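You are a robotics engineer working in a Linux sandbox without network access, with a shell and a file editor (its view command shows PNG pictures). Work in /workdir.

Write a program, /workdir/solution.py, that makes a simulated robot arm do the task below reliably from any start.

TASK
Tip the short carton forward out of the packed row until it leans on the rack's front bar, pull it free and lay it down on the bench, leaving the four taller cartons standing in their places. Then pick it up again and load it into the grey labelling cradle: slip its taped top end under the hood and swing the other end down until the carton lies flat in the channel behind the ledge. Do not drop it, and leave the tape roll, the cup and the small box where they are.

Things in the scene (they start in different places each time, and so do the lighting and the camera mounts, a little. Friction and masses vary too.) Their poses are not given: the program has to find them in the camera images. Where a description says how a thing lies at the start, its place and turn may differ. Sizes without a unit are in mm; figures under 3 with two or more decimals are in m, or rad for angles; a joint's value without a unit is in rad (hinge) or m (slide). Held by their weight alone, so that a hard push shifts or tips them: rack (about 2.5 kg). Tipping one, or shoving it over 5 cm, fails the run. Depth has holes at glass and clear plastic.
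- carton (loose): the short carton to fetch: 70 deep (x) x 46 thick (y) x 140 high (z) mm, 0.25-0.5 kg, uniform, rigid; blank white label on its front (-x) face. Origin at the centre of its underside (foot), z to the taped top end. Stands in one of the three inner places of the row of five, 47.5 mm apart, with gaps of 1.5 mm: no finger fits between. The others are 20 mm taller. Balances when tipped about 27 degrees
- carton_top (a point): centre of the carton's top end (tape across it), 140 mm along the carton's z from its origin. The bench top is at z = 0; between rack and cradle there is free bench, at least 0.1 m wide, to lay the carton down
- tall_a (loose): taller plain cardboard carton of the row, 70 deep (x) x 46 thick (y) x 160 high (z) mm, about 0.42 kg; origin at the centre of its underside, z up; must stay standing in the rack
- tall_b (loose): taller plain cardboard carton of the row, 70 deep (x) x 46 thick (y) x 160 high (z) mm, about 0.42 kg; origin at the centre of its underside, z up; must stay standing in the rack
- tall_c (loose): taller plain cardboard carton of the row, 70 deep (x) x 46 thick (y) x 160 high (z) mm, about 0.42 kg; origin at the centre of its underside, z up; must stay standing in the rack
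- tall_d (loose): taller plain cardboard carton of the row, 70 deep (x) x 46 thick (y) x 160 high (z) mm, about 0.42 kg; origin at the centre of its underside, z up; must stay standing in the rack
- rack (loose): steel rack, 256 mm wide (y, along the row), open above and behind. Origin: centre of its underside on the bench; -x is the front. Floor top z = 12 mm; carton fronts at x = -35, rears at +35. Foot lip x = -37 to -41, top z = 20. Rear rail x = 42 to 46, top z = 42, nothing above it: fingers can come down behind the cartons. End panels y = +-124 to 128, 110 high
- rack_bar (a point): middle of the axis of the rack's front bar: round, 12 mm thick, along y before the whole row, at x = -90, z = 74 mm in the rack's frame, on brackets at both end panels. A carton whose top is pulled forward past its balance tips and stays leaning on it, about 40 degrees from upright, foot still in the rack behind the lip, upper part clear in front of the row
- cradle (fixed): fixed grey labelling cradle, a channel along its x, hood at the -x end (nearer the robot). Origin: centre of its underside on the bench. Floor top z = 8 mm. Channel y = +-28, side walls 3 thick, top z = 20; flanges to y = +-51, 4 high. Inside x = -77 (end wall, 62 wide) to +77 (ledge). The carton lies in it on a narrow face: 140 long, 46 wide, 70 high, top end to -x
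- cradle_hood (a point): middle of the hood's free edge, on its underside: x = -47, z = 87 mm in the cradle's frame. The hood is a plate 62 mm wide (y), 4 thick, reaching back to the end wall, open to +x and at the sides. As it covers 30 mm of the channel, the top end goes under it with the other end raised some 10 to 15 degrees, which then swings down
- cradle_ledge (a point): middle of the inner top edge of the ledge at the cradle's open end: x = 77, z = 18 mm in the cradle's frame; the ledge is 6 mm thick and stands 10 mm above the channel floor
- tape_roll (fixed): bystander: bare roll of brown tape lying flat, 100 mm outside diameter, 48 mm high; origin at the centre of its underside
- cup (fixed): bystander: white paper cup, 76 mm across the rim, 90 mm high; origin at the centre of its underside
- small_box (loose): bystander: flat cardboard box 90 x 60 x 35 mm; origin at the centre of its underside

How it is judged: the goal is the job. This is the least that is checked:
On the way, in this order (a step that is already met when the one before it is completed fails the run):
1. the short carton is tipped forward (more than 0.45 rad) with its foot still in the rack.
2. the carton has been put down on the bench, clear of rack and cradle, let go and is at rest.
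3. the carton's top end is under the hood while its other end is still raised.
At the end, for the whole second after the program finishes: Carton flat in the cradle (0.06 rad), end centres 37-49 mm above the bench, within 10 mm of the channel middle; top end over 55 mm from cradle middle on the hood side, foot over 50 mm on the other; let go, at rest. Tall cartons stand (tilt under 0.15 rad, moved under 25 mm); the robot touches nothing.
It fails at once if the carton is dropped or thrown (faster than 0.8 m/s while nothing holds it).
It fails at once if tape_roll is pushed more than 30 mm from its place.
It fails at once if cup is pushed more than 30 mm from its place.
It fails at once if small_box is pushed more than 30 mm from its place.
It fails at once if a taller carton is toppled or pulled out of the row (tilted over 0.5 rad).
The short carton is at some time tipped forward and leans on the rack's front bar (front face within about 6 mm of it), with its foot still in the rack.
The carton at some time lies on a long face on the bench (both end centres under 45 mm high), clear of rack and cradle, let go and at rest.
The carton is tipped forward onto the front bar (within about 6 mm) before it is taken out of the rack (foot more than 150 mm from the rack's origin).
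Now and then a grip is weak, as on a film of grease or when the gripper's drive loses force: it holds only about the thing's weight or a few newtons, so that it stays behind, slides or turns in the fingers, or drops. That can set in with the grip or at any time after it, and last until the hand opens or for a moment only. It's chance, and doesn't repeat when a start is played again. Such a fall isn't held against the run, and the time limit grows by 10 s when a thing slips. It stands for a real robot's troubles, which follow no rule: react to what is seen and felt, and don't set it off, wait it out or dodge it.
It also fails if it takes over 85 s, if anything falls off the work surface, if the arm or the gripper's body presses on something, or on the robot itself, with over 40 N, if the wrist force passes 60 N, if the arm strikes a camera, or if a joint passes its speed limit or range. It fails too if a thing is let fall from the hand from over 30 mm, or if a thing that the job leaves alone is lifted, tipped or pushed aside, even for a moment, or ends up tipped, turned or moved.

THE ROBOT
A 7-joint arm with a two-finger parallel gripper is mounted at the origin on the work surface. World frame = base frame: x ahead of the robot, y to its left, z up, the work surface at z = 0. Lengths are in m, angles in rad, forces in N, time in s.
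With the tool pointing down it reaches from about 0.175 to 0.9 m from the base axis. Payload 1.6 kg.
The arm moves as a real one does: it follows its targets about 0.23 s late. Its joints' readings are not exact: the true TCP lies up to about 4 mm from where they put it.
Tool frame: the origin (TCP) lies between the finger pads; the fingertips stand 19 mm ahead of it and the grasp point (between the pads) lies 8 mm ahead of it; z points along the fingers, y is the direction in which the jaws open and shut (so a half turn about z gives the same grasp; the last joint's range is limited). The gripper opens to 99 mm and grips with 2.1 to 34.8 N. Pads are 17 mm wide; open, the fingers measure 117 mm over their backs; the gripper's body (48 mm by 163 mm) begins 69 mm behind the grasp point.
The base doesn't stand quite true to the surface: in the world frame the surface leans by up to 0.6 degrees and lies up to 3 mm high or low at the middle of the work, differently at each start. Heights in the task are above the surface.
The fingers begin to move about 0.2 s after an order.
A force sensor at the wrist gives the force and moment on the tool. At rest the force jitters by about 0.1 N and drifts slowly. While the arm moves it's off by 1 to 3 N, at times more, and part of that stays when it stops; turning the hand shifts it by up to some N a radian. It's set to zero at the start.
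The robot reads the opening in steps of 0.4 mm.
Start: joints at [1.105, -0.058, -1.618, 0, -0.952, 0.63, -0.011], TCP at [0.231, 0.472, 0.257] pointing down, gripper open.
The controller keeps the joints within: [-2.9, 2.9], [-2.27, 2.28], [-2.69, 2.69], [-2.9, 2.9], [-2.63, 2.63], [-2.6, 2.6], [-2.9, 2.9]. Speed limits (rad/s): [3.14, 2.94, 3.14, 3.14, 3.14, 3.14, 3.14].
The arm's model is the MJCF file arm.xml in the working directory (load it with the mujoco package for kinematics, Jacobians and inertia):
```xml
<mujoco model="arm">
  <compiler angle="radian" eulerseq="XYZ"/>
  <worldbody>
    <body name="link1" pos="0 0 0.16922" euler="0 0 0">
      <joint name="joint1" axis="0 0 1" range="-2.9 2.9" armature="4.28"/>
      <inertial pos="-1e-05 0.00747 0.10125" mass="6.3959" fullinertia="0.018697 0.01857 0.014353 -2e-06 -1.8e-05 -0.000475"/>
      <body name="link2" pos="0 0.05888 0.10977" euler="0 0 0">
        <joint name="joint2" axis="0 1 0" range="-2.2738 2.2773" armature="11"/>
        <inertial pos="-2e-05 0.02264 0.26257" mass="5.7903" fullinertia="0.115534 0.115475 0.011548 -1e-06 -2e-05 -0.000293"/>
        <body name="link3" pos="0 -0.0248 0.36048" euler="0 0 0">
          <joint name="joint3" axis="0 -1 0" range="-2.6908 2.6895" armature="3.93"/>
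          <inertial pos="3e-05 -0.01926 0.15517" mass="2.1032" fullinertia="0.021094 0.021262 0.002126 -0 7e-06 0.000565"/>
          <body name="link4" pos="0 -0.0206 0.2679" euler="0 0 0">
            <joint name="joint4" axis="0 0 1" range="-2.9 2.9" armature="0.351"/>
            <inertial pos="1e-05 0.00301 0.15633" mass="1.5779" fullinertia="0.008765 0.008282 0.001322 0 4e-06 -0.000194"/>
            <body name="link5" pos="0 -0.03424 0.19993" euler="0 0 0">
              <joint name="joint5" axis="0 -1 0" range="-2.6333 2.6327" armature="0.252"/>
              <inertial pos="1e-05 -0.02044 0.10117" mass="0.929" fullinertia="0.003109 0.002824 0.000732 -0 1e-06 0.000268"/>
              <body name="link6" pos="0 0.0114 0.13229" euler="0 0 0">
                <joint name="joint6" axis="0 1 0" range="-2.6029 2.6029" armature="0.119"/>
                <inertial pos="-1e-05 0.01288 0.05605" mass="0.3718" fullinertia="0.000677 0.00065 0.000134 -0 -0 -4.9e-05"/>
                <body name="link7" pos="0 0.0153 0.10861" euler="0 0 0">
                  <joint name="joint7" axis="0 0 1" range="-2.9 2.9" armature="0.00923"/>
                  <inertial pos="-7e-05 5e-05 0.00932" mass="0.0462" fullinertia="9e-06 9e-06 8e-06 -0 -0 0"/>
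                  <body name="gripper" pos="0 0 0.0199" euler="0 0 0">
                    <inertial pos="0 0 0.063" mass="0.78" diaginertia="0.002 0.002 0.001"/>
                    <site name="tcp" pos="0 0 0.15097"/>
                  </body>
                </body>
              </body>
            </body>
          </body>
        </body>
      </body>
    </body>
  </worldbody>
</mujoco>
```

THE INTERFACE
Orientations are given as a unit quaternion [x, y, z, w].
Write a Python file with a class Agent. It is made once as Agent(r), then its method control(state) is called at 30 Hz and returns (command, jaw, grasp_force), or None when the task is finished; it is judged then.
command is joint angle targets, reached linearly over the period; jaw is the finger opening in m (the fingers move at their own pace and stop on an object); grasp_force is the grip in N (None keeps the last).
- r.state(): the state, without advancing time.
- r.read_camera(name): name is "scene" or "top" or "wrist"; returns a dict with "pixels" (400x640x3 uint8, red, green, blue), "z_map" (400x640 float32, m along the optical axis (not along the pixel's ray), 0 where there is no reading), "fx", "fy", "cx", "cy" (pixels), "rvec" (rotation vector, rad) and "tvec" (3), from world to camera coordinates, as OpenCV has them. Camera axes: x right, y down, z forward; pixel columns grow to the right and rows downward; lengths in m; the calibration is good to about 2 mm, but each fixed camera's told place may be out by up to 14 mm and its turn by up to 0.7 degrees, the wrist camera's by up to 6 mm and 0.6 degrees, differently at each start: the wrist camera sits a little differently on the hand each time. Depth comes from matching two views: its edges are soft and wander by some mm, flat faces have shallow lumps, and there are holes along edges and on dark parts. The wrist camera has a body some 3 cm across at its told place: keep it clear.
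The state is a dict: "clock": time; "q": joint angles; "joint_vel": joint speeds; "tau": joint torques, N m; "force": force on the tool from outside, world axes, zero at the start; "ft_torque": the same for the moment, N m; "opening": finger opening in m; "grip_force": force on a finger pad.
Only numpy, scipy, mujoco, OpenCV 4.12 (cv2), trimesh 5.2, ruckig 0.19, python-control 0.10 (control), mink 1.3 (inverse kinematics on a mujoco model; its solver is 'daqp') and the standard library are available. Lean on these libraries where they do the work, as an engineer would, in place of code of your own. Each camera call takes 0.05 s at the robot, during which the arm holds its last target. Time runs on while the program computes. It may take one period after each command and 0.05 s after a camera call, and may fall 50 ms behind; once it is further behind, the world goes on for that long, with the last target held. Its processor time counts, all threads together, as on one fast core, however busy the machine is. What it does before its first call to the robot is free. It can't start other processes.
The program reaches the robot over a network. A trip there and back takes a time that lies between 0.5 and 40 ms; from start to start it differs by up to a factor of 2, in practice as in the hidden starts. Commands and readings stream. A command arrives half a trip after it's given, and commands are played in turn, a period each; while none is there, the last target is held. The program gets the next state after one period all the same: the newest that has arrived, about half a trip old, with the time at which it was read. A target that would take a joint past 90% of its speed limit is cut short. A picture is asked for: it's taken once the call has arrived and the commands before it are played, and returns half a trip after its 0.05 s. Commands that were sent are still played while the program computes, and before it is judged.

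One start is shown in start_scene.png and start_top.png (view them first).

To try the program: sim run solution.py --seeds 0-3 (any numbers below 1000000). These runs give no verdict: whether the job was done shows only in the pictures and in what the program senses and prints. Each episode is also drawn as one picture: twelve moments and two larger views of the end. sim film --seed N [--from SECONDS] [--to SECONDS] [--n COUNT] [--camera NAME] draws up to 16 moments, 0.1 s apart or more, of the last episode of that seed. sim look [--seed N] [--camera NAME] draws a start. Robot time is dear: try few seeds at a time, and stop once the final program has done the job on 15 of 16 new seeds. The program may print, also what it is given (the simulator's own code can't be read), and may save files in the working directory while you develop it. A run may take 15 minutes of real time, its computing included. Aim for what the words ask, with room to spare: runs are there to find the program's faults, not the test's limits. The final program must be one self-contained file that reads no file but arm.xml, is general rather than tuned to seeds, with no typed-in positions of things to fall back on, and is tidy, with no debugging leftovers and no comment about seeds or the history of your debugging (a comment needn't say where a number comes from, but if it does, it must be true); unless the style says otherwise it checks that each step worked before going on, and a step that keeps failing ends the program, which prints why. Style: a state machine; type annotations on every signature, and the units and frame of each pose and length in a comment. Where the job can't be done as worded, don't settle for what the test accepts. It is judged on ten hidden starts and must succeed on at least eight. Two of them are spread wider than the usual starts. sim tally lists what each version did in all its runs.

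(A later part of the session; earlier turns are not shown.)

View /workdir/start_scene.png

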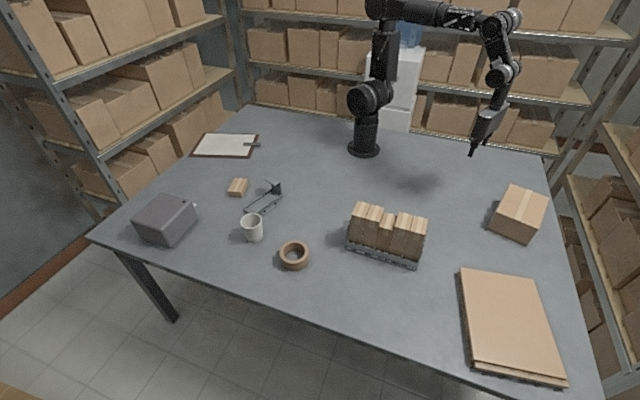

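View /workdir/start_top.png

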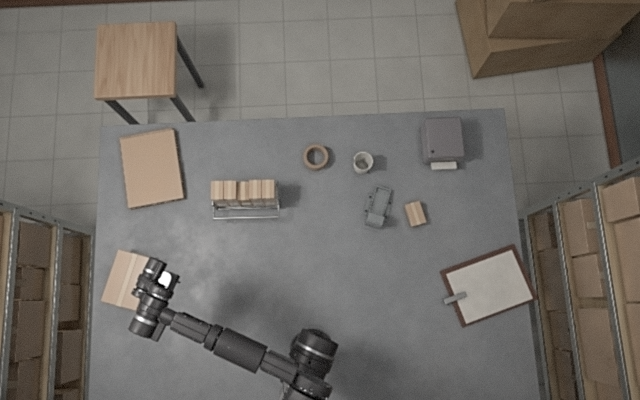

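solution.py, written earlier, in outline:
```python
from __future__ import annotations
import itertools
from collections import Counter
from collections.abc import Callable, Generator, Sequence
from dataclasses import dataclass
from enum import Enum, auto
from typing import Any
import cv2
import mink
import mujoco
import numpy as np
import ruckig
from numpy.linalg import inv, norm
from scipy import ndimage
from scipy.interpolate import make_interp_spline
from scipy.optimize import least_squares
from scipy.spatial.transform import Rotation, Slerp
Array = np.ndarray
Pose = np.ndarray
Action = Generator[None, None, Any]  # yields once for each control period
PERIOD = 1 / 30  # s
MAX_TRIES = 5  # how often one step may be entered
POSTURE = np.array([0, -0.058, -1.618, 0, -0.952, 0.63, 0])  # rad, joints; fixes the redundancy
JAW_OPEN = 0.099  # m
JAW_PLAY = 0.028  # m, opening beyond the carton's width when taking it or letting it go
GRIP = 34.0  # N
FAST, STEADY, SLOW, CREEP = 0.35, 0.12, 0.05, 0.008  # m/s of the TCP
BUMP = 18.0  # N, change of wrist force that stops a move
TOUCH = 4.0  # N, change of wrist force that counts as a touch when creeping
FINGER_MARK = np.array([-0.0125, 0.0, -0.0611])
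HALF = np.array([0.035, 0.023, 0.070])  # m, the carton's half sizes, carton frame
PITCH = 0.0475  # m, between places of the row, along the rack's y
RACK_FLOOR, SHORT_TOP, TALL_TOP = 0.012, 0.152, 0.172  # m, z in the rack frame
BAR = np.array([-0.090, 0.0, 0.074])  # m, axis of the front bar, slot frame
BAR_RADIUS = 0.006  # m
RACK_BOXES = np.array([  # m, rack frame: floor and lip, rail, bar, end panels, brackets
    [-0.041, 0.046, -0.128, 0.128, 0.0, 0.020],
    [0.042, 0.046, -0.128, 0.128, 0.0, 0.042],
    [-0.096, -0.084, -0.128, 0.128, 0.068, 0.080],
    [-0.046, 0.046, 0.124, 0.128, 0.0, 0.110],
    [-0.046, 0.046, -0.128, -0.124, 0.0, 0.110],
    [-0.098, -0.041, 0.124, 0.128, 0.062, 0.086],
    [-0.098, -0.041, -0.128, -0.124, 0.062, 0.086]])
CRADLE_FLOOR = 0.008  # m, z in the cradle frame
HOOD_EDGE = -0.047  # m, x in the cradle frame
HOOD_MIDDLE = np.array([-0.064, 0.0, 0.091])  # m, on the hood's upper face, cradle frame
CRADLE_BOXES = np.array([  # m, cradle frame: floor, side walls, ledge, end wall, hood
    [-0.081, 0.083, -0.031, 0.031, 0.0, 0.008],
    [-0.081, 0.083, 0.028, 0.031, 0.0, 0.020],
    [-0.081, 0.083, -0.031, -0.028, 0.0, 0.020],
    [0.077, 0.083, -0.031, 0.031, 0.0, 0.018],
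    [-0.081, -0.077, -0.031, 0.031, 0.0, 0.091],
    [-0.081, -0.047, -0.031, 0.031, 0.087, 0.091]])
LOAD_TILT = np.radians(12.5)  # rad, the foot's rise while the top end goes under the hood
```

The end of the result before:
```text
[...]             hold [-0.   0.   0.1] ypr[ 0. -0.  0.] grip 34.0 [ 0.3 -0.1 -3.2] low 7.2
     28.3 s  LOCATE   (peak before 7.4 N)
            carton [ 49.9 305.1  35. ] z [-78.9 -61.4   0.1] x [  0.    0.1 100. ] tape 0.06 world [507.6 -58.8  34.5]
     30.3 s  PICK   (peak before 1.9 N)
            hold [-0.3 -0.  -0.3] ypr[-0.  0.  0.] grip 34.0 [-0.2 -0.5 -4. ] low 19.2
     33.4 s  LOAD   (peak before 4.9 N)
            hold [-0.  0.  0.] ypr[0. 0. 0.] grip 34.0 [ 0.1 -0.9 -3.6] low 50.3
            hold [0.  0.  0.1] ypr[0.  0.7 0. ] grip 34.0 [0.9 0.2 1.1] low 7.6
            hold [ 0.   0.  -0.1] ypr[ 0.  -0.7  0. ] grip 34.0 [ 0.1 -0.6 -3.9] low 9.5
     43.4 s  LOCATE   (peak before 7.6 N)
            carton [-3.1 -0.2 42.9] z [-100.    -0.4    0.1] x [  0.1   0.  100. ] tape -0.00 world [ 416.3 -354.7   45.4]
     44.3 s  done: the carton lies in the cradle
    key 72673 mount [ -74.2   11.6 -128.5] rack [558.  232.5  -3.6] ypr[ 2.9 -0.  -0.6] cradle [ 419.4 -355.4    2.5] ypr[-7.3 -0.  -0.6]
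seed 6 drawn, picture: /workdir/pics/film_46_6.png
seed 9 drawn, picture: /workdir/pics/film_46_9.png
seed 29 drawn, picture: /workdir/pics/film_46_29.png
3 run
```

```bash
cd /workdir; cat > dev/lg.py <<'E'
import sys;sys.path.insert(0,'.')
from solution import *
import pickle
np.set_printoptions(precision=1,suppress=True,linewidth=200)
d=pickle.load(open(f'data/r_{sys.argv[1]}.pkl','rb'));a=Arm()
for st,q,c in d['log'][::int(sys.argv[4])]:
    if float(sys.argv[2])<st['clock']<float(sys.argv[3]): print('%.2f'%st['clock'],c,a.forward(st['q'])[:3,3]*1000,st['force'],st['ft_torque']*100,'%.1f %.1f'%(st['opening']*1000,st['grip_force']))
E
python dev/lg.py 80695 28.3 31.2 3; python dev/lg.py 80695 16.2 17.7 3;  python dev/lg.py 80695 37 49.6 10
```

```bash
cd /workdir; sim run dev/dbg.py --seeds 0-4,7 | grep -v "hold \[" | cut -c1-150
```

```text
28.37 LAY [423.5 -41.  190.2] [ 0.7 -0.6 -4.1] [-73.6  73.8  -0.5] 45.5 34.0
28.47 LAY [423.3 -41.1 178.5] [-0.5 -0.7 -4. ] [-75.7  75.8   1.1] 45.5 34.0
28.57 LAY [423.3 -41.5 166.8] [ 0.5 -0.3 -5.4] [-76.5  76.8  -1. ] 45.5 34.0
28.67 LAY [423.5 -41.7 155.1] [-0.2 -0.3 -3.9] [-76.4  76.7  -0.1] 45.5 34.0
28.77 LAY [423.4 -41.5 143.7] [-0.8 -0.3 -3.6] [-79.2  77.7  -0.9] 45.5 34.0
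28.87 LAY [423.  -41.1 134.9] [-0.8 -0.8 -5.1] [-80.2  81.1  -0.1] 45.5 34.0
28.97 LAY [423. -41. 131.] [-0.1 -0.6 -4.7] [-78.4  80.1   0.2] 45.5 34.0
29.07 LAY [423.4 -41.4 130.1] [-0.4 -0.3 -3.9] [-77.6  77.1  -0.8] 45.5 34.0
29.17 LAY [423.7 -41.6 130. ] [-0.1 -0.5 -3.9] [-76.9  77.6  -0.7] 45.5 34.0
29.32 LAY [423.6 -41.6 129.6] [-0.3 -0.4 -4.3] [-75.6  76.8   0.1] 45.5 34.0
29.42 LAY [423.5 -41.4 129.3] [-0.1 -0.2 -3.8] [-75.   77.5  -0.4] 45.5 34.0
29.52 LAY [423.6 -41.4 128.7] [ 0.1  0.2 -2.2] [-48.6  48.7  -0.4] 45.5 31.7
29.62 LAY [424.  -42.1 124.9] [ 0.2 -1.2 -3.5] [-75.5  76.8  -0.2] 45.5 34.0
29.72 LAY [423.9 -41.8 116.8] [-1.1 -0.9 -3.3] [-72.8  73.    0.3] 45.5 34.0
29.82 LAY [423.6 -41.5 105.5] [-0.5 -1.2 -3.3] [-74.   75.7   0.2] 45.5 34.0
29.92 LAY [423.4 -41.2  93.6] [-0.5  0.6 -3.1] [-76.2  75.2   0.3] 45.5 34.0
30.02 LAY [423.4 -41.1  81.7] [ 0.1  0.2 -3.9] [-76.5  75.7  -0.7] 45.5 34.0
30.12 LAY [423.4 -41.1  70. ] [ 0.3 -0.5 -4.5] [-76.7  75.8  -1.6] 45.5 34.0
30.22 LAY [422.9 -40.7  59.8] [ 0.5 -0.7 -4.1] [-79.8  80.7   0.1] 45.5 34.0
30.32 LAY [423.4 -39.5  55.9] [-1.3 -2.2  4.3] [ 24.8 -32.9  -0.7] 45.5 34.0
30.42 LAY [423.4 -39.9  54.4] [-2.3 -1.6  3.6] [34.1 -7.3 28.5] 45.5 34.0
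30.52 LAY [423.5 -40.   54.2] [-2.9  0.5  3.3] [61.3 -1.5 51.8] 45.5 34.0
30.62 LAY [423.6 -40.3  53.8] [-1.9  0.7  3.2] [60.   2.9 53.5] 45.5 34.0
30.72 LAY [423.5 -40.7  53.2] [-3.2  0.4  3.4] [58.6  9.6 61.4] 45.5 34.0
30.88 LAY [423.6 -41.   52.6] [-2.7  0.5  3.4] [56.8  3.8 52.5] 45.5 34.0
30.98 LAY [423.6 -41.1  52.5] [-3.   0.1  3.9] [57.9 -0.5 50.9] 45.5 34.0
31.07 LAY [423.6 -41.1  52.4] [-2.7  0.4  3.8] [53.6  1.4 50.5] 45.5 34.0
31.18 LAY [423.6 -41.3  52. ] [-3.2 -0.3  3.9] [49.8 -0.4 43.6] 45.5 34.0
16.29 PULL [597.4  76.5 119.3] [-0.5 -0.3  0.1] [ 0.7 -0.4  0.2] 74.1 0.0
16.39 PULL [597.4  76.3 119.1] [-0.2 -0.2 -0.1] [ 0.7 -1.   0.1] 74.1 0.0
16.49 PULL [597.4  76.2 118.9] [-0.3 -0.6 -0.2] [ 0.1  0.5 -0.9] 74.1 0.0
16.59 PULL [597.3  76.1 118.6] [-0.4 -0.4 -0.4] [ 0.6  0.8 -1.1] 57.5 0.0
16.69 PULL [597.3  76.  118.5] [-0.8 -0.1  0.9] [ 2.4 -0.8  0. ] 45.9 33.9
16.79 PULL [597.3  76.  118.5] [-0.8  0.   1.5] [ 3.7 -0.7 -0.5] 45.9 33.9
16.89 PULL [597.4  76.  118.5] [-0.5  1.   1.4] [34.9  3.   2.1] 45.5 32.5
16.99 PULL [597.3  76.  118.5] [ 0.6  0.7 -1.3] [ 33.  -17.5   3.7] 45.5 32.4
17.09 PULL [595.8  75.8 119.6] [ 0.8 -0.4 -3.1] [ 14.  -14.7   0.3] 45.5 32.4
17.19 PULL [593.1  75.2 123.1] [-0.2  0.4 -2.6] [13.4 -4.8  1.1] 45.5 32.4
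17.29 PULL [591.1  74.7 128. ] [ 0.4 -0.6 -3.2] [16.3 -2.5  1.3] 45.5 32.4
17.39 PULL [589.6  74.4 132.2] [-0.3 -0.  -2.9] [16.4 -1.6  1.2] 45.5 32.4
17.49 PULL [588.8  74.2 134. ] [ 0.1  0.3 -2.4] [18.8 -5.9 -1.2] 45.5 32.4
17.65 PULL [588.6  74.2 134.2] [ 1.   0.4 -1.6] [ 21.7 -21.2  -0.3] 45.5 32.4
37.12 PICK [449.1 -20.5  67. ] [-0.3 -0.4 -3.5] [ 0.3 -0.7 -0.2] 45.5 34.0
37.52 LOAD [447.9 -20.4  67.6] [ 0.  -0.4 -4.3] [ 0.2 -1.  -0.6] 45.5 34.0
37.85 LOAD [447.6 -20.5 101.3] [ 0.6  0.6 -5.7] [-0.2  1.3  0.2] 45.5 34.0
38.18 LOAD [450.4 -20.6 178. ] [-0.2  1.1 -3.2] [1.6 0.7 0.1] 45.5 34.0
38.52 LOAD [449.  -21.7 191.7] [-1.6 -0.3 -4.1] [ 6.1 12.   0. ] 45.5 34.0
38.85 LOAD [487.2 -61.9 193. ] [-0.6 -0.3 -2.2] [-4.5 24.9  1.4] 45.5 34.0
39.18 LOAD [ 554.  -138.1  192.8] [ 0.6 -0.9 -5.2] [-18.5  51.9  -4.8] 45.5 34.0
39.52 LOAD [ 583.8 -177.1  192.1] [-0.6 -0.6 -5.1] [-14.8  73.4  -3.1] 45.5 34.0
39.85 LOAD [ 588.  -179.8  178.7] [-0.6 -0.3 -3.6] [-11.1  75.1   0. ] 45.5 34.0
40.18 LOAD [ 587.4 -179.9  139.6] [-0.4 -0.1 -4.8] [-12.9  77.9  -1. ] 45.5 34.0
40.52 LOAD [ 588.  -180.6  129.3] [-0.5 -0.4 -4. ] [-11.4  75.7  -1.5] 45.5 34.0
40.90 LOAD [ 587.9 -180.6  127.6] [-0.5 -0.6 -4.3] [-11.   73.3  -0.9] 45.5 34.0
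41.23 LOAD [ 586.6 -180.5  112.6] [-0.4 -0.8 -3.6] [-11.6  77.   -1.5] 45.5 34.0
41.57 LOAD [ 583.7 -180.9   97.3] [ 0.2 -0.1 -3.5] [-10.5  74.7   1.1] 45.5 34.0
41.90 LOAD [ 570.1 -183.9   95.2] [ 0.1 -0.5 -3.6] [-11.2  75.8  -1.1] 45.5 34.0
42.23 LOAD [ 566.2 -184.3   91.6] [-0.7  0.1 -3.7] [-11.1  70.2  -0.7] 45.5 34.0
42.57 LOAD [ 566.3 -184.    88. ] [-0.5  0.2 -4. ] [-9.2 63.5 -1.4] 45.5 34.0
42.90 LOAD [ 566.4 -183.9   84.4] [ 0.  -0.6 -4.6] [-8.  55.8 -1.3] 45.5 34.0
43.23 LOAD [ 566.6 -183.8   80.9] [-0.4 -0.3 -4.2] [-7.  48.6  0.1] 45.5 34.0
43.57 LOAD [ 566.8 -183.9   77.3] [-1.1 -0.4 -4.5] [-4.5 39.5 -0.7] 45.5 34.0
43.90 LOAD [ 567.  -184.    73.9] [-0.5  0.2 -4. ] [-4.8 32.  -0.6] 45.5 34.0
44.23 LOAD [ 566.8 -184.    72.5] [-0.6 -0.7 -3.9] [-3.5 29.9 -0. ] 45.5 34.0
44.57 LOAD [ 566.9 -184.1   72.6] [-0.3 -0.4 -4. ] [-2.7 27.3 -0.7] 45.5 34.0
44.90 LOAD [ 566.9 -184.2   70.8] [ 0.  -0.2 -4. ] [-4.  29.7  0.5] 45.5 34.0
45.23 LOAD [ 567.5 -184.3   68.6] [-0.3  0.6  0.6] [18.  33.1 -3.2] 45.5 34.0
45.62 LOAD [ 566.6 -184.1   69.4] [ 0.7 -0.3 -1.8] [-6.3  8.6 -1.6] 45.5 34.0
45.96 LOAD [ 557.  -185.6   71.8] [-0.1 -0.6 -4. ] [-3.4 29.3 -1. ] 45.5 34.0
46.34 LOAD [ 555.6 -185.8   71.4] [-0.6 -0.2 -4.1] [-4.1 30.5 -0.4] 45.5 34.0
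46.67 LOAD [ 555.8 -185.9   68.6] [-1.  -0.5 -4.4] [-2.2 22.9 -1.3] 45.5 34.0
47.01 LOAD [ 555.2 -186.    64.7] [-0.7 -0.7 -4.5] [-1.6 12.6 -0.5] 45.5 34.0
47.34 LOAD [ 554.1 -186.2   60.3] [-0.5 -0.  -3.9] [ 0.2  4.9 -1.7] 45.5 34.0
47.67 LOAD [ 553.2 -186.3   57.6] [-0.7 -0.3 -3.7] [ 0.5 -0.4 -0.4] 45.5 34.0
48.01 LOAD [ 553.3 -186.4   58.1] [-0.4 -0.3 -4.1] [ 0.4  0.2 -1.5] 45.5 34.0
48.34 LOAD [ 553.2 -186.3   56.5] [-0.2 -0.3 -4.2] [ 0.5  0.3 -0.6] 45.5 34.0
48.67 LOAD [ 553.4 -186.4   55.5] [-2.5  0.7  5.4] [11.5 40.6 -2.4] 45.5 34.0
49.01 LOAD [ 553.8 -186.6   55.5] [-0.3 -0.3 -0.1] [-0.4  0.5 -1.9] 73.7 0.0
49.34 LOAD [ 552.8 -186.2   74.6] [-0.7 -0.5  0.3] [ 1.6  0.4 -1. ] 74.1 0.0
```

```text
seed 0: ran (52.93 s, 0.47 s of it while the program computed)
  peaks (forces smoothed over 0.04 s; joint_speed as a share of its limit): {'wrist_N': 8.7, 'joint_speed': 0.57}
  printed:
      0.0 s  SURVEY   (peak before 0.0 N)
      0.2 s  FIND_CRADLE   (peak before 0.3 N)
      4.8 s  FIND_ROW   (peak before 3.4 N)
      7.0 s  TIP   (peak before 3.0 N)
     12.3 s  LOCATE   (peak before 2.9 N)
            carton [-49.4   0.3  88.6] z [-64.8   0.7  76.2] x [76.2 -0.3 64.8] tape 0.12 world [612.2  67.5  90.1]
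     13.3 s  PULL   (peak before 1.6 N)
     18.2 s  LAY   (peak before 4.7 N)
     24.4 s  LOCATE   (peak before 9.2 N)
            carton [-31.4 218.2  33.8] z [-65.6  75.5  -0.4] x [ -0.7  -0.1 100. ] tape 0.06 world [427.9  98.1  37.3]
     26.1 s  PICK   (peak before 3.2 N)
     29.3 s  LOAD   (peak before 4.5 N)
     35.7 s  the carton moved in the fingers by 3 mm, 0.10 rad
     35.7 s  setback in LOAD: the top end didn't come to rest on the channel's floor
     35.9 s  RECOVER   (peak before 5.4 N)
     37.7 s  LOCATE   (peak before 3.2 N)
            carton [34.8  1.  49.1] z [-99.6  -0.8  -9.1] x [-9.1  0.2 99.6] tape 0.07 world [ 508.7 -114.4   50. ]
     38.8 s  PICK   (peak before 1.9 N)
     42.0 s  LOAD   (peak before 4.0 N)
     50.5 s  LOCATE   (peak before 9.6 N)
            carton [-3.5  0.9 42.9] z [-100.     0.8    0.1] x [  0.1   0.  100. ] tape -0.00 world [ 470.4 -117.    43.9]
     51.5 s  done: the carton lies in the cradle
    key 82120 mount [ -74.    13.2 -129.8] rack [663.1 113.6   1.7] ypr[-2.3  0.2  0.6] cradle [ 473.7 -117.2    1. ] ypr[3.9 0.2 0.6]
seed 1: ran (42.45 s, 0.44 s of it while the program computed)
  peaks (forces smoothed over 0.04 s; joint_speed as a share of its limit): {'wrist_N': 6.04, 'joint_speed': 0.57}
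  printed:
      0.0 s  SURVEY   (peak before 0.0 N)
      0.2 s  FIND_CRADLE   (peak before 0.1 N)
      4.8 s  FIND_ROW   (peak before 3.9 N)
      7.1 s  TIP   (peak before 3.2 N)
     12.5 s  LOCATE   (peak before 2.9 N)
            carton [-49.8   0.1  88.4] z [-64.7   0.   76.2] x [76.2 -0.  64.7] tape 0.12 world [591.7  94.6  87. ]
     13.4 s  PULL   (peak before 1.7 N)
     18.3 s  LAY   (peak before 6.1 N)
     24.4 s  LOCATE   (peak before 5.9 N)
            carton [-166.3  180.9   34.6] z [-38.6 -92.2   0.4] x [ -0.1   0.5 100. ] tape 0.07 world [407.9  21.6  35.1]
     26.1 s  PICK   (peak before 2.2 N)
     29.3 s  LOAD   (peak before 5.1 N)
     40.1 s  LOCATE   (peak before 6.9 N)
            carton [-3.8  0.2 42.8] z [-100.     1.1    0.2] x [  0.2  -0.2 100. ] tape 0.00 world [ 547.3 -177.5   41.8]
     41.0 s  done: the carton lies in the cradle
    key 4793 mount [ -73.1    7.2 -130.4] rack [625.1 153.9  -2. ] ypr[16.3  0.7  0. ] cradle [ 550.5 -178.2   -1.1] ypr[-7.   0.7 -0.1]
seed 2: ran (44.33 s, 0.42 s of it while the program computed)
  peaks (forces smoothed over 0.04 s; joint_speed as a share of its limit): {'wrist_N': 6.67, 'joint_speed': 0.57}
  printed:
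      0.0 s  SURVEY   (peak before 0.0 N)
      0.2 s  FIND_CRADLE   (peak before 0.3 N)
      5.0 s  FIND_ROW   (peak before 3.1 N)
      7.5 s  TIP   (peak before 3.0 N)
     12.7 s  LOCATE   (peak before 2.8 N)
            carton [-48.9  -0.1  88.9] z [-64.8  -0.2  76.1] x [76.1  0.3 64.8] tape 0.14 world [512.5 158.1  87.9]
     13.7 s  PULL   (peak before 1.4 N)
     18.6 s  LAY   (peak before 5.8 N)
     24.8 s  LOCATE   (peak before 7.7 N)
            carton [-363.8  175.3   36.5] z [-89.8  44.    0.2] x [  0.1  -0.4 100. ] tape 0.07 world [328.4 135.9  34.4]
     26.5 s  PICK   (peak before 2.7 N)
     29.7 s  LOAD   (peak before 9.5 N)
     41.9 s  LOCATE   (peak before 6.4 N)
            carton [-3.  -1.3 42.7] z [-100.     0.7    0.1] x [  0.1  -0.1 100. ] tape 0.00 world [ 616.1 -144.6   40.2]
     42.9 s  done: the carton lies in the cradle
    key 31775 mount [ -75.2   11.6 -132. ] rack [560.4 109.6  -0.9] ypr[-1.1 -0.  -0.1] cradle [ 619.2 -144.3   -2.5] ypr[-18.2   0.1  -0.1]
seed 3: ran (46.22 s, 0.38 s of it while the program computed)
  peaks (forces smoothed over 0.04 s; joint_speed as a share of its limit): {'wrist_N': 7.74, 'joint_speed': 0.57}
  printed:
      0.0 s  SURVEY   (peak before 0.0 N)
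      0.2 s  FIND_CRADLE   (peak before 0.2 N)
      5.4 s  FIND_ROW   (peak before 3.7 N)
      8.3 s  TIP   (peak before 3.1 N)
     13.6 s  LOCATE   (peak before 2.6 N)
            carton [-48.8   0.3  88.3] z [-64.6   0.8  76.3] x [76.3 -0.3 64.7] tape 0.13 world [410.4 204.1  83.8]
     14.6 s  PULL   (peak before 1.9 N)
     19.6 s  LAY   (peak before 5.6 N)
     28.0 s  LOCATE   (peak before 6.6 N)
            carton [-65.3 275.5  34.4] z [-50.  -86.6   0.5] x [ -0.1   0.7 100. ] tape 0.07 world [427.9 -39.5  29.8]
     29.7 s  PICK   (peak before 1.8 N)
     32.9 s  LOAD   (peak before 5.3 N)
     43.9 s  LOCATE   (peak before 8.0 N)
            carton [-2.7 -0.5 43. ] z [-100.    -0.1    0.1] x [  0.1   0.1 100. ] tape 0.00 world [ 417.  -322.3   36.7]
     44.9 s  done: the carton lies in the cradle
    key 5232 mount [ -70.6   11.5 -129. ] rack [451.9 258.6  -4.1] ypr[ 8.9 -0.4  0.1] cradle [ 420.  -322.3   -6.3] ypr[-15.   -0.2   0.4]
seed 4: ran (45.2 s, 0.41 s of it while the program computed)
  peaks (forces smoothed over 0.04 s; joint_speed as a share of its limit): {'wrist_N': 6.73, 'joint_speed': 0.56}
  printed:
      0.0 s  SURVEY   (peak before 0.0 N)
      0.2 s  FIND_CRADLE   (peak before 0.1 N)
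      5.1 s  FIND_ROW   (peak before 3.8 N)
      8.1 s  TIP   (peak before 3.1 N)
     13.3 s  LOCATE   (peak before 2.8 N)
            carton [-47.7   0.2  87.5] z [-64.9   0.9  76.1] x [76.1 -0.3 64.9] tape 0.12 world [467.9 311.1  88.2]
     14.3 s  PULL   (peak before 2.4 N)
     19.2 s  LAY   (peak before 5.8 N)
     27.2 s  LOCATE   (peak before 6.0 N)
            carton [-72.8 268.8  35.4] z [-86.4  50.3   0. ] x [ -0.1  -0.3 100. ] tape 0.07 world [466.3  -2.1  36.4]
     28.9 s  PICK   (peak before 2.6 N)
     32.1 s  LOAD   (peak before 5.1 N)
     42.9 s  LOCATE   (peak before 7.0 N)
            carton [-3.4 -0.4 43.2] z [-100.    -0.6    0.2] x [  0.2  -0.1 100. ] tape -0.00 world [ 467.3 -280.1   44.7]
     43.9 s  done: the carton lies in the cradle
    key 11747 mount [ -70.    11.1 -136.6] rack [514.8 309.8   0.3] ypr[-0.9  0.5 -0.2] cradle [ 470.2 -280.6    1.5] ypr[-14.2   0.6  -0.3]
seed 7: ran (45.3 s, 0.38 s of it while the program computed)
  peaks (forces smoothed over 0.04 s; joint_speed as a share of its limit): {'wrist_N': 8.63, 'joint_speed': 0.57}
  printed:
      0.0 s  SURVEY   (peak before 0.0 N)
      0.2 s  FIND_CRADLE   (peak before 0.3 N)
      5.4 s  FIND_ROW   (peak before 4.0 N)
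      8.2 s  TIP   (peak before 3.0 N)
     13.4 s  LOCATE   (peak before 2.6 N)
            carton [-48.5   0.6  87.9] z [-64.7   1.6  76.2] x [76.2 -0.8 64.8] tape 0.16 world [420.1 288.1  90.8]
     14.4 s  PULL   (peak before 2.0 N)
     19.3 s  LAY   (peak before 5.9 N)
     28.4 s  LOCATE   (peak before 6.1 N)
            carton [ 71.5 192.7  36.1] z [-77.  -63.8  -0.1] x [ -0.4   0.4 100. ] tape 0.07 world [449.1 -39.9  34.8]
     30.1 s  PICK   (peak before 2.7 N)
     33.3 s  LOAD   (peak before 5.9 N)
     43.0 s  LOCATE   (peak before 9.1 N)
            carton [-4.3 -1.2 42.6] z [-100.     0.3    0.1] x [  0.1   0.2 100. ] tape 0.00 world [ 394.4 -240.8   40.9]
     43.9 s  done: the carton lies in the cradle
    key 39138 mount [ -70.5    9.2 -129.8] rack [470.  241.9   2.7] ypr[1.9 0.1 0.1] cradle [ 398.5 -239.    -1.7] ypr[6.1 0.2 0.2]
seed 0 drawn, picture: /workdir/pics/film_52_0.png
seed 1 drawn, picture: /workdir/pics/film_52_1.png
seed 2 drawn, picture: /workdir/pics/film_52_2.png
seed 3 drawn, picture: /workdir/pics/film_52_3.png
seed 4 drawn, picture: /workdir/pics/film_52_4.png
seed 7 drawn, picture: /workdir/pics/film_52_7.png
6 run
```

```bash
cd /workdir; python dev/lg.py 31775 27.8 29.8 4
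cat > dev/mk.sh <<'E'
# usage: mk.sh STEP delay force duration
cat solution.py dev/tail.py > dev/inj.py
cat >> dev/inj.py <<F
    on=None
    def tamper(s,o,st):
        if s.on is None and s.cur=='$1' and st['clock']>s.t0+$2: s.on=st['clock'];print('  INJECT',s.on)
        if s.on and (o[1]>0.01 or st['clock']>s.on+$4): s.on=0
        if not s.on: return o
        return (o[0],o[1],$3) if $3 else (o[0],0.052,o[2])
F
E
f(){ sh dev/mk.sh $2 $3 $4 $5; sim run dev/inj.py --seeds $1 | sed -n '1,2p;9,$p' | cut -c1-150; }; f 1 LAY 0.8 2.1 99; f 4 LOAD 1.2 2.1 99
```

```text
27.90 PICK [328.2 135.9  87.3] [-0.2  0.2  0.5] [ 0.1  0.7 -0.4] 74.1 0.0
28.03 PICK [328.4 135.9  71.6] [ 0.2 -0.8 -0.1] [-1.2 -0.6 -0.4] 74.1 0.0
28.17 PICK [327.8 135.6  57.8] [-0.6 -0.4 -0.5] [ 0.7 -0.1  0.5] 74.1 0.0
28.30 PICK [327.7 135.6  51.3] [-0.5 -0.3 -0.1] [ 0.1 -0.3 -1.2] 74.1 0.0
28.43 PICK [328.6 136.   50.4] [-0.1 -0.1  0.1] [ 1.5 -0.2  0.5] 74.1 0.0
28.57 PICK [328.9 136.   50.2] [-0.3 -0.3  0.1] [-0.7  0.8  0.2] 74.1 0.0
28.70 PICK [328.7 136.   49.8] [-0.2 -0.5  0.2] [ 0.1 -0.8 -1. ] 74.1 0.0
28.83 PICK [328.5 135.9  49.6] [-0.  -0.2  0.3] [-0.7 -0.6 -1.2] 51.1 0.0
28.97 PICK [328.8 136.   49.6] [ 0.2 -0.5  2.4] [-14.4   1.1   1.1] 45.5 34.0
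29.10 PICK [328.7 136.1  49.5] [ 0.4 -0.2  3.2] [-14.1   2.    0.7] 45.5 34.0
29.23 PICK [328.2 135.9  49.7] [ 0.5 -0.5 -3.6] [ 0.8 -6.5  0. ] 45.5 34.0
29.37 PICK [326.2 135.1  55. ] [ 0.3 -1.  -4.3] [-0.9  3.1  0.5] 45.5 34.0
29.50 PICK [328.9 136.1  64.9] [ 0.9  0.2 -3.4] [ 1.  -2.9 -0.1] 45.5 34.0
29.63 PICK [329.1 136.2  68.7] [-0.3 -0.3 -4.2] [ 0.8 -0.1  0. ] 45.5 34.0
seed 1: ran (53.31 s, 0.58 s of it while the program computed)
  peaks (forces smoothed over 0.04 s; joint_speed as a share of its limit): {'wrist_N': 6.34, 'joint_speed': 0.57}
            carton [-48.9  -0.   87.5] z [-64.7  -0.1  76.2] x [76.2  0.  64.7] tape 0.12 world [592.6  94.7  86.1]
     13.5 s  PULL   (peak before 2.2 N)
            hold [-0.4  0.   1.5] ypr[-0.   0.3 -0. ] grip 34.0 [-0.2 -0.1 -4.1] low 28.5
     18.4 s  LAY   (peak before 5.8 N)
            hold [-0.   0.   0.4] ypr[0. 0. 0.] grip 34.0 [-0.1 -0.1 -4.4] low 124.7
      INJECT 19.175
     19.6 s  setback in LAY: the carton slipped out of the fingers
     20.3 s  RECOVER   (peak before 5.2 N)
     21.6 s  LOCATE   (peak before 1.9 N)
     23.2 s  LOCATE   (peak before 2.2 N)
            carton [-108.7  198.8   69.9] z [  0.    0.3 100. ] x [-94.6  32.4  -0.1] tape 0.07 world [466.1  31.5  69.7]
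     24.5 s  PICK   (peak before 1.6 N)
            hold [ 0.4 -0.   1.5] ypr[-0.   0.1  0. ] grip 34.0 [-0.5 -0.4 -4.4] low 20.8
     28.6 s  LAY   (peak before 5.0 N)
            hold [0.  0.  0.2] ypr[0. 0. 0.] grip 34.0 [-0.5 -0.4 -4.4] low 21.0
     31.6 s  the carton moved in the fingers by 2 mm, 0.06 rad
            hold [-2.1  0.   1. ] ypr[0.  3.5 0. ] grip 34.0 [-1.1  0.7 -4.4] low 77.5
            hold [-0.   0.   0.2] ypr[ 0. -0.  0.] grip 34.0 [-1.   0.5 -4.7] low 5.3
     35.3 s  LOCATE   (peak before 6.2 N)
            carton [-125.1  181.6   34.8] z [-59.8  80.1   0.1] x [ -0.2  -0.3 100. ] tape 0.06 world [447.4  16.3  34.8]
     37.1 s  PICK   (peak before 2.7 N)
            hold [-0.5  0.  -0.2] ypr[ 0. -0.  0.] grip 34.0 [-0.6  0.7 -4.3] low 18.7
     40.2 s  LOAD   (peak before 5.3 N)
            hold [-0.  0.  0.] ypr[0. 0. 0.] grip 34.0 [-0.5 -0.1 -4.4] low 51.1
            hold [0.  0.  0.4] ypr[0.  0.6 0. ] grip 34.0 [-0.7  0.7 -0. ] low 7.4
            hold [ 0.   0.  -0.4] ypr[ 0.  -0.6  0. ] grip 34.0 [-0.6 -0.2 -4.1] low 9.3
     51.0 s  LOCATE   (peak before 7.0 N)
            carton [-3.5 -0.5 42.8] z [-100.    -0.4    0.2] x [  0.2   0.  100. ] tape 0.00 world [ 547.1 -178.7   41.8]
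     51.9 s  done: the carton lies in the cradle
    key 4793 mount [ -73.1    7.2 -130.4] rack [625.2 153.8  -2. ] ypr[16.3  0.7  0. ] cradle [ 550.1 -178.6   -1.1] ypr[-6.7  0.7 -0.1]
seed 1 drawn, picture: /workdir/pics/film_53_1.png
1 run
seed 4: ran (55.17 s, 0.48 s of it while the program computed)
  peaks (forces smoothed over 0.04 s; joint_speed as a share of its limit): {'wrist_N': 6.67, 'joint_speed': 0.56}
            carton [-48.8   0.2  88.6] z [-64.8   0.5  76.2] x [76.2 -0.3 64.8] tape 0.12 world [466.8 311.5  89.4]
     14.3 s  PULL   (peak before 2.1 N)
            hold [ 0. -0.  2.] ypr[0.1 0.3 0.3] grip 34.0 [ 0.2  0.6 -3.9] low 30.0
     19.2 s  LAY   (peak before 6.1 N)
            hold [-0.   0.  -0.6] ypr[0. 0. 0.] grip 34.0 [ 0.1  0.5 -4.2] low 124.2
            hold [-0.1  0.  -0.2] ypr[0.  0.2 0. ] grip 34.0 [ 0.2  0.4 -4.5] low 81.3
            hold [0.  0.  0.5] ypr[ 0. -0.  0.] grip 34.0 [ 0.1  0.5 -4.7] low 7.1
     27.2 s  LOCATE   (peak before 6.2 N)
            carton [-45.9 255.4  35.4] z [-85.2  52.3   0.1] x [ -0.1  -0.3 100. ] tape 0.07 world [485.9 -21.8  36.3]
     29.0 s  PICK   (peak before 2.5 N)
            hold [ 0.3  0.  -1. ] ypr[ 0. -0.  0.] grip 34.0 [ 0.1  0.5 -4.2] low 20.3
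     32.2 s  LOAD   (peak before 5.4 N)
      INJECT 33.4333
     33.7 s  setback in LOAD: the carton slipped out of the fingers
     34.4 s  RECOVER   (peak before 5.7 N)
     35.7 s  LOCATE   (peak before 1.8 N)
     36.9 s  LOCATE   (peak before 2.2 N)
            carton [-30.1 188.3  35.4] z [-86.9  49.4   0.1] x [  0.1  -0.  100. ] tape 0.07 world [485.5 -90.8  36.4]
     38.4 s  PICK   (peak before 2.4 N)
            hold [-1.6  0.  -1.1] ypr[ 0.  -0.2  0. ] grip 34.0 [ 0.2  0.5 -4.1] low 18.1
     42.3 s  LOAD   (peak before 5.1 N)
            hold [0. 0. 0.] ypr[0.  0.1 0. ] grip 34.0 [ 0.2  0.3 -3.9] low 51.1
            hold [-0.   0.   0.3] ypr[0.  0.6 0. ] grip 34.0 [ 0.5  1.4 -0.1] low 8.6
            hold [ 0.   0.  -0.4] ypr[ 0.  -0.6  0. ] grip 34.0 [-0.1  0.7 -4.6] low 10.7
     52.8 s  LOCATE   (peak before 7.0 N)
            carton [-2.9  0.  43.1] z [-100.    -0.     0.2] x [  0.2  -0.2 100. ] tape 0.00 world [ 467.8 -280.1   44.6]
     53.8 s  done: the carton lies in the cradle
    key 11747 mount [ -70.    11.1 -136.6] rack [514.8 310.4   0.3] ypr[-0.7  0.5 -0.2] cradle [ 470.2 -280.9    1.5] ypr[-13.6   0.6  -0.2]
seed 4 drawn, picture: /workdir/pics/film_54_4.png
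1 run
```

```bash
cd /workdir; cat > dev/f.sh <<'E'
f(){ sh dev/mk.sh $2 $3 $4 $5; sim run dev/inj.py --seeds $1 | sed -n '1,2p;/INJECT/,$p' | grep -v "hold \[" | cut -c1-150; }
E
. dev/f.sh; f 3 PULL 4.2 2.1 99; f 5 PULL 4.6 2.1 99; f 7 LAY 1.6 2.1 99; f 1 LOAD 1.7 2.1 99; f 2 LOAD 2.6 2.1 99
```

```text
seed 3: ran (57.71 s, 0.58 s of it while the program computed)
  peaks (forces smoothed over 0.04 s; joint_speed as a share of its limit): {'wrist_N': 7.57, 'joint_speed': 0.56}
      INJECT 18.8167
     19.6 s  LAY   (peak before 5.1 N)
     19.6 s  the carton moved in the fingers by 21 mm, 0.37 rad
     22.8 s  the carton moved in the fingers by 20 mm, 0.31 rad
     26.4 s  LOCATE   (peak before 5.9 N)
     27.7 s  LOCATE   (peak before 2.2 N)
            carton [-34.4 304.1  69.6] z [ -0.1   0.3 100. ] x [-96.9 -24.8  -0. ] tape 0.07 world [465.2 -20.2  65.2]
     28.8 s  PICK   (peak before 1.8 N)
     33.1 s  LAY   (peak before 4.9 N)
     40.4 s  LOCATE   (peak before 5.9 N)
            carton [-27.3 286.6  34.4] z [-49.6 -86.8   0.5] x [ -0.1   0.7 100. ] tape 0.07 world [467.8 -38.7  30. ]
     42.1 s  PICK   (peak before 2.3 N)
     45.2 s  LOAD   (peak before 5.0 N)
     55.3 s  LOCATE   (peak before 7.9 N)
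            carton [-3.8  0.  42.9] z [-100.     0.7    0. ] x [  0.    0.2 100. ] tape -0.00 world [ 416.2 -321.7   36.6]
     56.3 s  done: the carton lies in the cradle
    key 5232 mount [ -70.6   11.5 -129. ] rack [451.8 259.3  -4.1] ypr[ 8.8 -0.4  0.1] cradle [ 420.1 -322.4   -6.3] ypr[-15.   -0.2   0.4]
seed 3 drawn, picture: /workdir/pics/film_55_3.png
1 run
seed 5: ran (35.49 s, 0.27 s of it while the program computed)
  peaks (forces smoothed over 0.04 s; joint_speed as a share of its limit): {'wrist_N': 4.84, 'joint_speed': 0.28}
      INJECT 18.075
     18.4 s  setback in PULL: the carton slipped out of the fingers
     18.5 s  RECOVER   (peak before 6.1 N)
     19.8 s  LOCATE   (peak before 1.7 N)
     21.1 s  LOCATE   (peak before 1.6 N)
            carton [-131.3  281.4   71.2] z [ -0.5   0.1 100. ] x [90.2 43.2  0.4] tape 0.07 world [432.8 161.8  69.6]
     22.3 s  PICK   (peak before 2.0 N)
     22.3 s  setback in PICK: a pose is out of the arm's reach
     22.5 s  RECOVER   (peak before 0.6 N)
     23.6 s  LOCATE   (peak before 1.5 N)
            carton [-131.1  281.7   71.2] z [ -0.4   0.2 100. ] x [90.9 41.6  0.3] tape 0.07 world [433.  161.9  69.6]
     24.7 s  PICK   (peak before 2.1 N)
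     24.7 s  setback in PICK: a pose is out of the arm's reach
     24.9 s  RECOVER   (peak before 0.7 N)
     26.1 s  LOCATE   (peak before 1.5 N)
            carton [-131.5  281.7   71.2] z [ -0.3  -0.2 100. ] x [91.  41.4  0.4] tape 0.07 world [432.6 162.1  69.6]
     27.1 s  PICK   (peak before 1.7 N)
     27.1 s  setback in PICK: a pose is out of the arm's reach
     27.3 s  RECOVER   (peak before 0.5 N)
     28.4 s  LOCATE   (peak before 1.8 N)
            carton [-131.7  281.7   71.2] z [ -0.2  -0.1 100. ] x [91.8 39.8  0.2] tape 0.07 world [432.5 162.2  69.5]
     29.5 s  PICK   (peak before 2.2 N)
     29.5 s  setback in PICK: a pose is out of the arm's reach
     29.7 s  RECOVER   (peak before 0.4 N)
     30.8 s  LOCATE   (peak before 1.4 N)
            carton [-131.3  281.8   71.2] z [ -0.3  -0.1 100. ] x [90.9 41.7  0.3] tape 0.07 world [432.9 162.1  69.6]
     31.8 s  PICK   (peak before 1.9 N)
     31.8 s  setback in PICK: a pose is out of the arm's reach
     31.9 s  RECOVER   (peak before 0.5 N)
     33.1 s  LOCATE   (peak before 1.6 N)
            carton [-131.6  281.6   71.2] z [ -0.1  -0.  100. ] x [91.1 41.3  0.1] tape 0.07 world [432.6 162.   69.6]
     34.1 s  giving up: PICK keeps failing (last setback: a pose is out of the arm's reach)
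    key 76935 mount [ -66.8   12.5 -134.1] rack [578.8 225.9  -0.4] ypr[2.6 0.  0.2] cradle [ 467.  -146.5   -3.2] ypr[-18.6   0.2   0.2]
seed 5 drawn, picture: /workdir/pics/film_56_5.png
1 run
seed 7: ran (54.55 s, 0.42 s of it while the program computed)
  peaks (forces smoothed over 0.04 s; joint_speed as a share of its limit): {'wrist_N': 8.36, 'joint_speed': 0.57}
      INJECT 20.9167
     21.2 s  setback in LAY: the carton slipped out of the fingers
     22.1 s  RECOVER   (peak before 5.8 N)
     23.3 s  LOCATE   (peak before 1.8 N)
     25.1 s  LOCATE   (peak before 1.9 N)
            carton [-116.1  262.9   35.3] z [-83.6 -54.8   0.1] x [ -0.    0.2 100. ] tape 0.07 world [254.    9.1  34.8]
     27.0 s  PICK   (peak before 2.7 N)
     31.0 s  LAY   (peak before 5.3 N)
     36.6 s  LOCATE   (peak before 8.9 N)
            carton [-49.2 224.1  35.6] z [-98.6 -16.8  -0. ] x [ -0.1   0.1 100. ] tape 0.07 world [324.7 -22.   34.8]
     38.3 s  PICK   (peak before 1.9 N)
     41.4 s  LOAD   (peak before 5.7 N)
     52.2 s  LOCATE   (peak before 8.5 N)
            carton [-2.9 -1.1 42.6] z [-100.     0.8    0.1] x [  0.1   0.3 100. ] tape 0.00 world [ 395.8 -240.7   41. ]
     53.2 s  done: the carton lies in the cradle
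    key 39138 mount [ -70.5    9.2 -129.8] rack [469.9 241.9   2.7] ypr[2.  0.1 0.1] cradle [ 398.4 -239.2   -1.7] ypr[6.4 0.2 0.2]
seed 7 drawn, picture: /workdir/pics/film_57_7.png
1 run
seed 1: ran (79.94 s, 0.49 s of it while the program computed)
  peaks (forces smoothed over 0.04 s; joint_speed as a share of its limit): {'wrist_N': 20.92, 'joint_speed': 0.57}
      INJECT 32.175
     32.5 s  setback in LOAD: the carton slipped out of the fingers
     33.1 s  RECOVER   (peak before 7.2 N)
     34.4 s  LOCATE   (peak before 2.0 N)
     35.6 s  LOCATE   (peak before 2.1 N)
            carton [29.1  6.  78.1] z [-77.1  18.8  60.9] x [ 59.3 -14.   79.3] tape 0.06 world [ 580.9 -176.1   76.7]
     36.8 s  PICK   (peak before 1.7 N)
     45.0 s  setback in PICK: the hand met resistance
     45.6 s  RECOVER   (peak before 21.2 N)
     47.2 s  LOCATE   (peak before 12.3 N)
            carton [27.   0.8 78.3] z [-79.5   1.   60.6] x [60.6 -0.8 79.5] tape 0.07 world [ 578.2 -181.    76.9]
     48.4 s  PICK   (peak before 2.1 N)
     53.9 s  setback in PICK: the hand met resistance
     54.3 s  RECOVER   (peak before 19.3 N)
     56.2 s  LOCATE   (peak before 15.3 N)
            carton [27.1  0.5 78.3] z [-79.5   1.1  60.6] x [60.6 -0.6 79.5] tape 0.07 world [ 578.2 -181.3   76.9]
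     57.7 s  PICK   (peak before 2.6 N)
     65.9 s  setback in PICK: the hand met resistance
     66.3 s  RECOVER   (peak before 20.3 N)
     68.0 s  LOCATE   (peak before 10.5 N)
            carton [27.6 -1.2 78. ] z [-79.6   1.   60.5] x [60.5 -0.4 79.6] tape 0.07 world [ 578.5 -183.1   76.6]
     69.1 s  PICK   (peak before 2.2 N)
     74.7 s  setback in PICK: the hand met resistance
     75.2 s  RECOVER   (peak before 19.7 N)
     77.0 s  LOCATE   (peak before 14.8 N)
            carton [28.1 -1.2 77.7] z [-79.7   1.1  60.4] x [60.4 -0.3 79.7] tape 0.06 world [ 579.  -183.1   76.3]
     78.5 s  giving up: PICK keeps failing (last setback: the hand met resistance)
    key 4793 mount [ -73.1    7.2 -130.4] rack [625.1 153.8  -1.9] ypr[16.2  0.7  0. ] cradle [ 550.3 -178.7   -1.1] ypr[-6.8  0.7 -0.1]
seed 1 drawn, picture: /workdir/pics/film_58_1.png
1 run
seed 2: ran (51.41 s, 0.37 s of it while the program computed)
  peaks (forces smoothed over 0.04 s; joint_speed as a share of its limit): {'wrist_N': 6.43, 'joint_speed': 0.57}
      INJECT 32.225
     32.6 s  setback in LOAD: the carton slipped out of the fingers
     33.3 s  RECOVER   (peak before 6.7 N)
     34.5 s  LOCATE   (peak before 1.9 N)
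     35.6 s  LOCATE   (peak before 1.8 N)
            carton [52.7 -2.  49.9] z [-98.9   9.7 -10.8] x [-10.8   0.2  99.4] tape 0.07 world [ 668.6 -162.7   47.4]
     37.0 s  PICK   (peak before 2.2 N)
     40.6 s  LOAD   (peak before 6.5 N)
     41.7 s  the carton moved in the fingers by 6 mm, 0.01 rad
     49.1 s  LOCATE   (peak before 6.6 N)
            carton [-3.1 -2.3 42.7] z [-100.    -0.8    0.1] x [  0.1   0.  100. ] tape 0.00 world [ 615.5 -145.3   40.2]
     50.0 s  done: the carton lies in the cradle
    key 31775 mount [ -75.2   11.6 -132. ] rack [560.5 109.3  -0.9] ypr[-1.2 -0.  -0.1] cradle [ 619.1 -144.1   -2.5] ypr[-18.4   0.1  -0.1]
seed 2 drawn, picture: /workdir/pics/film_59_2.png
1 run
```

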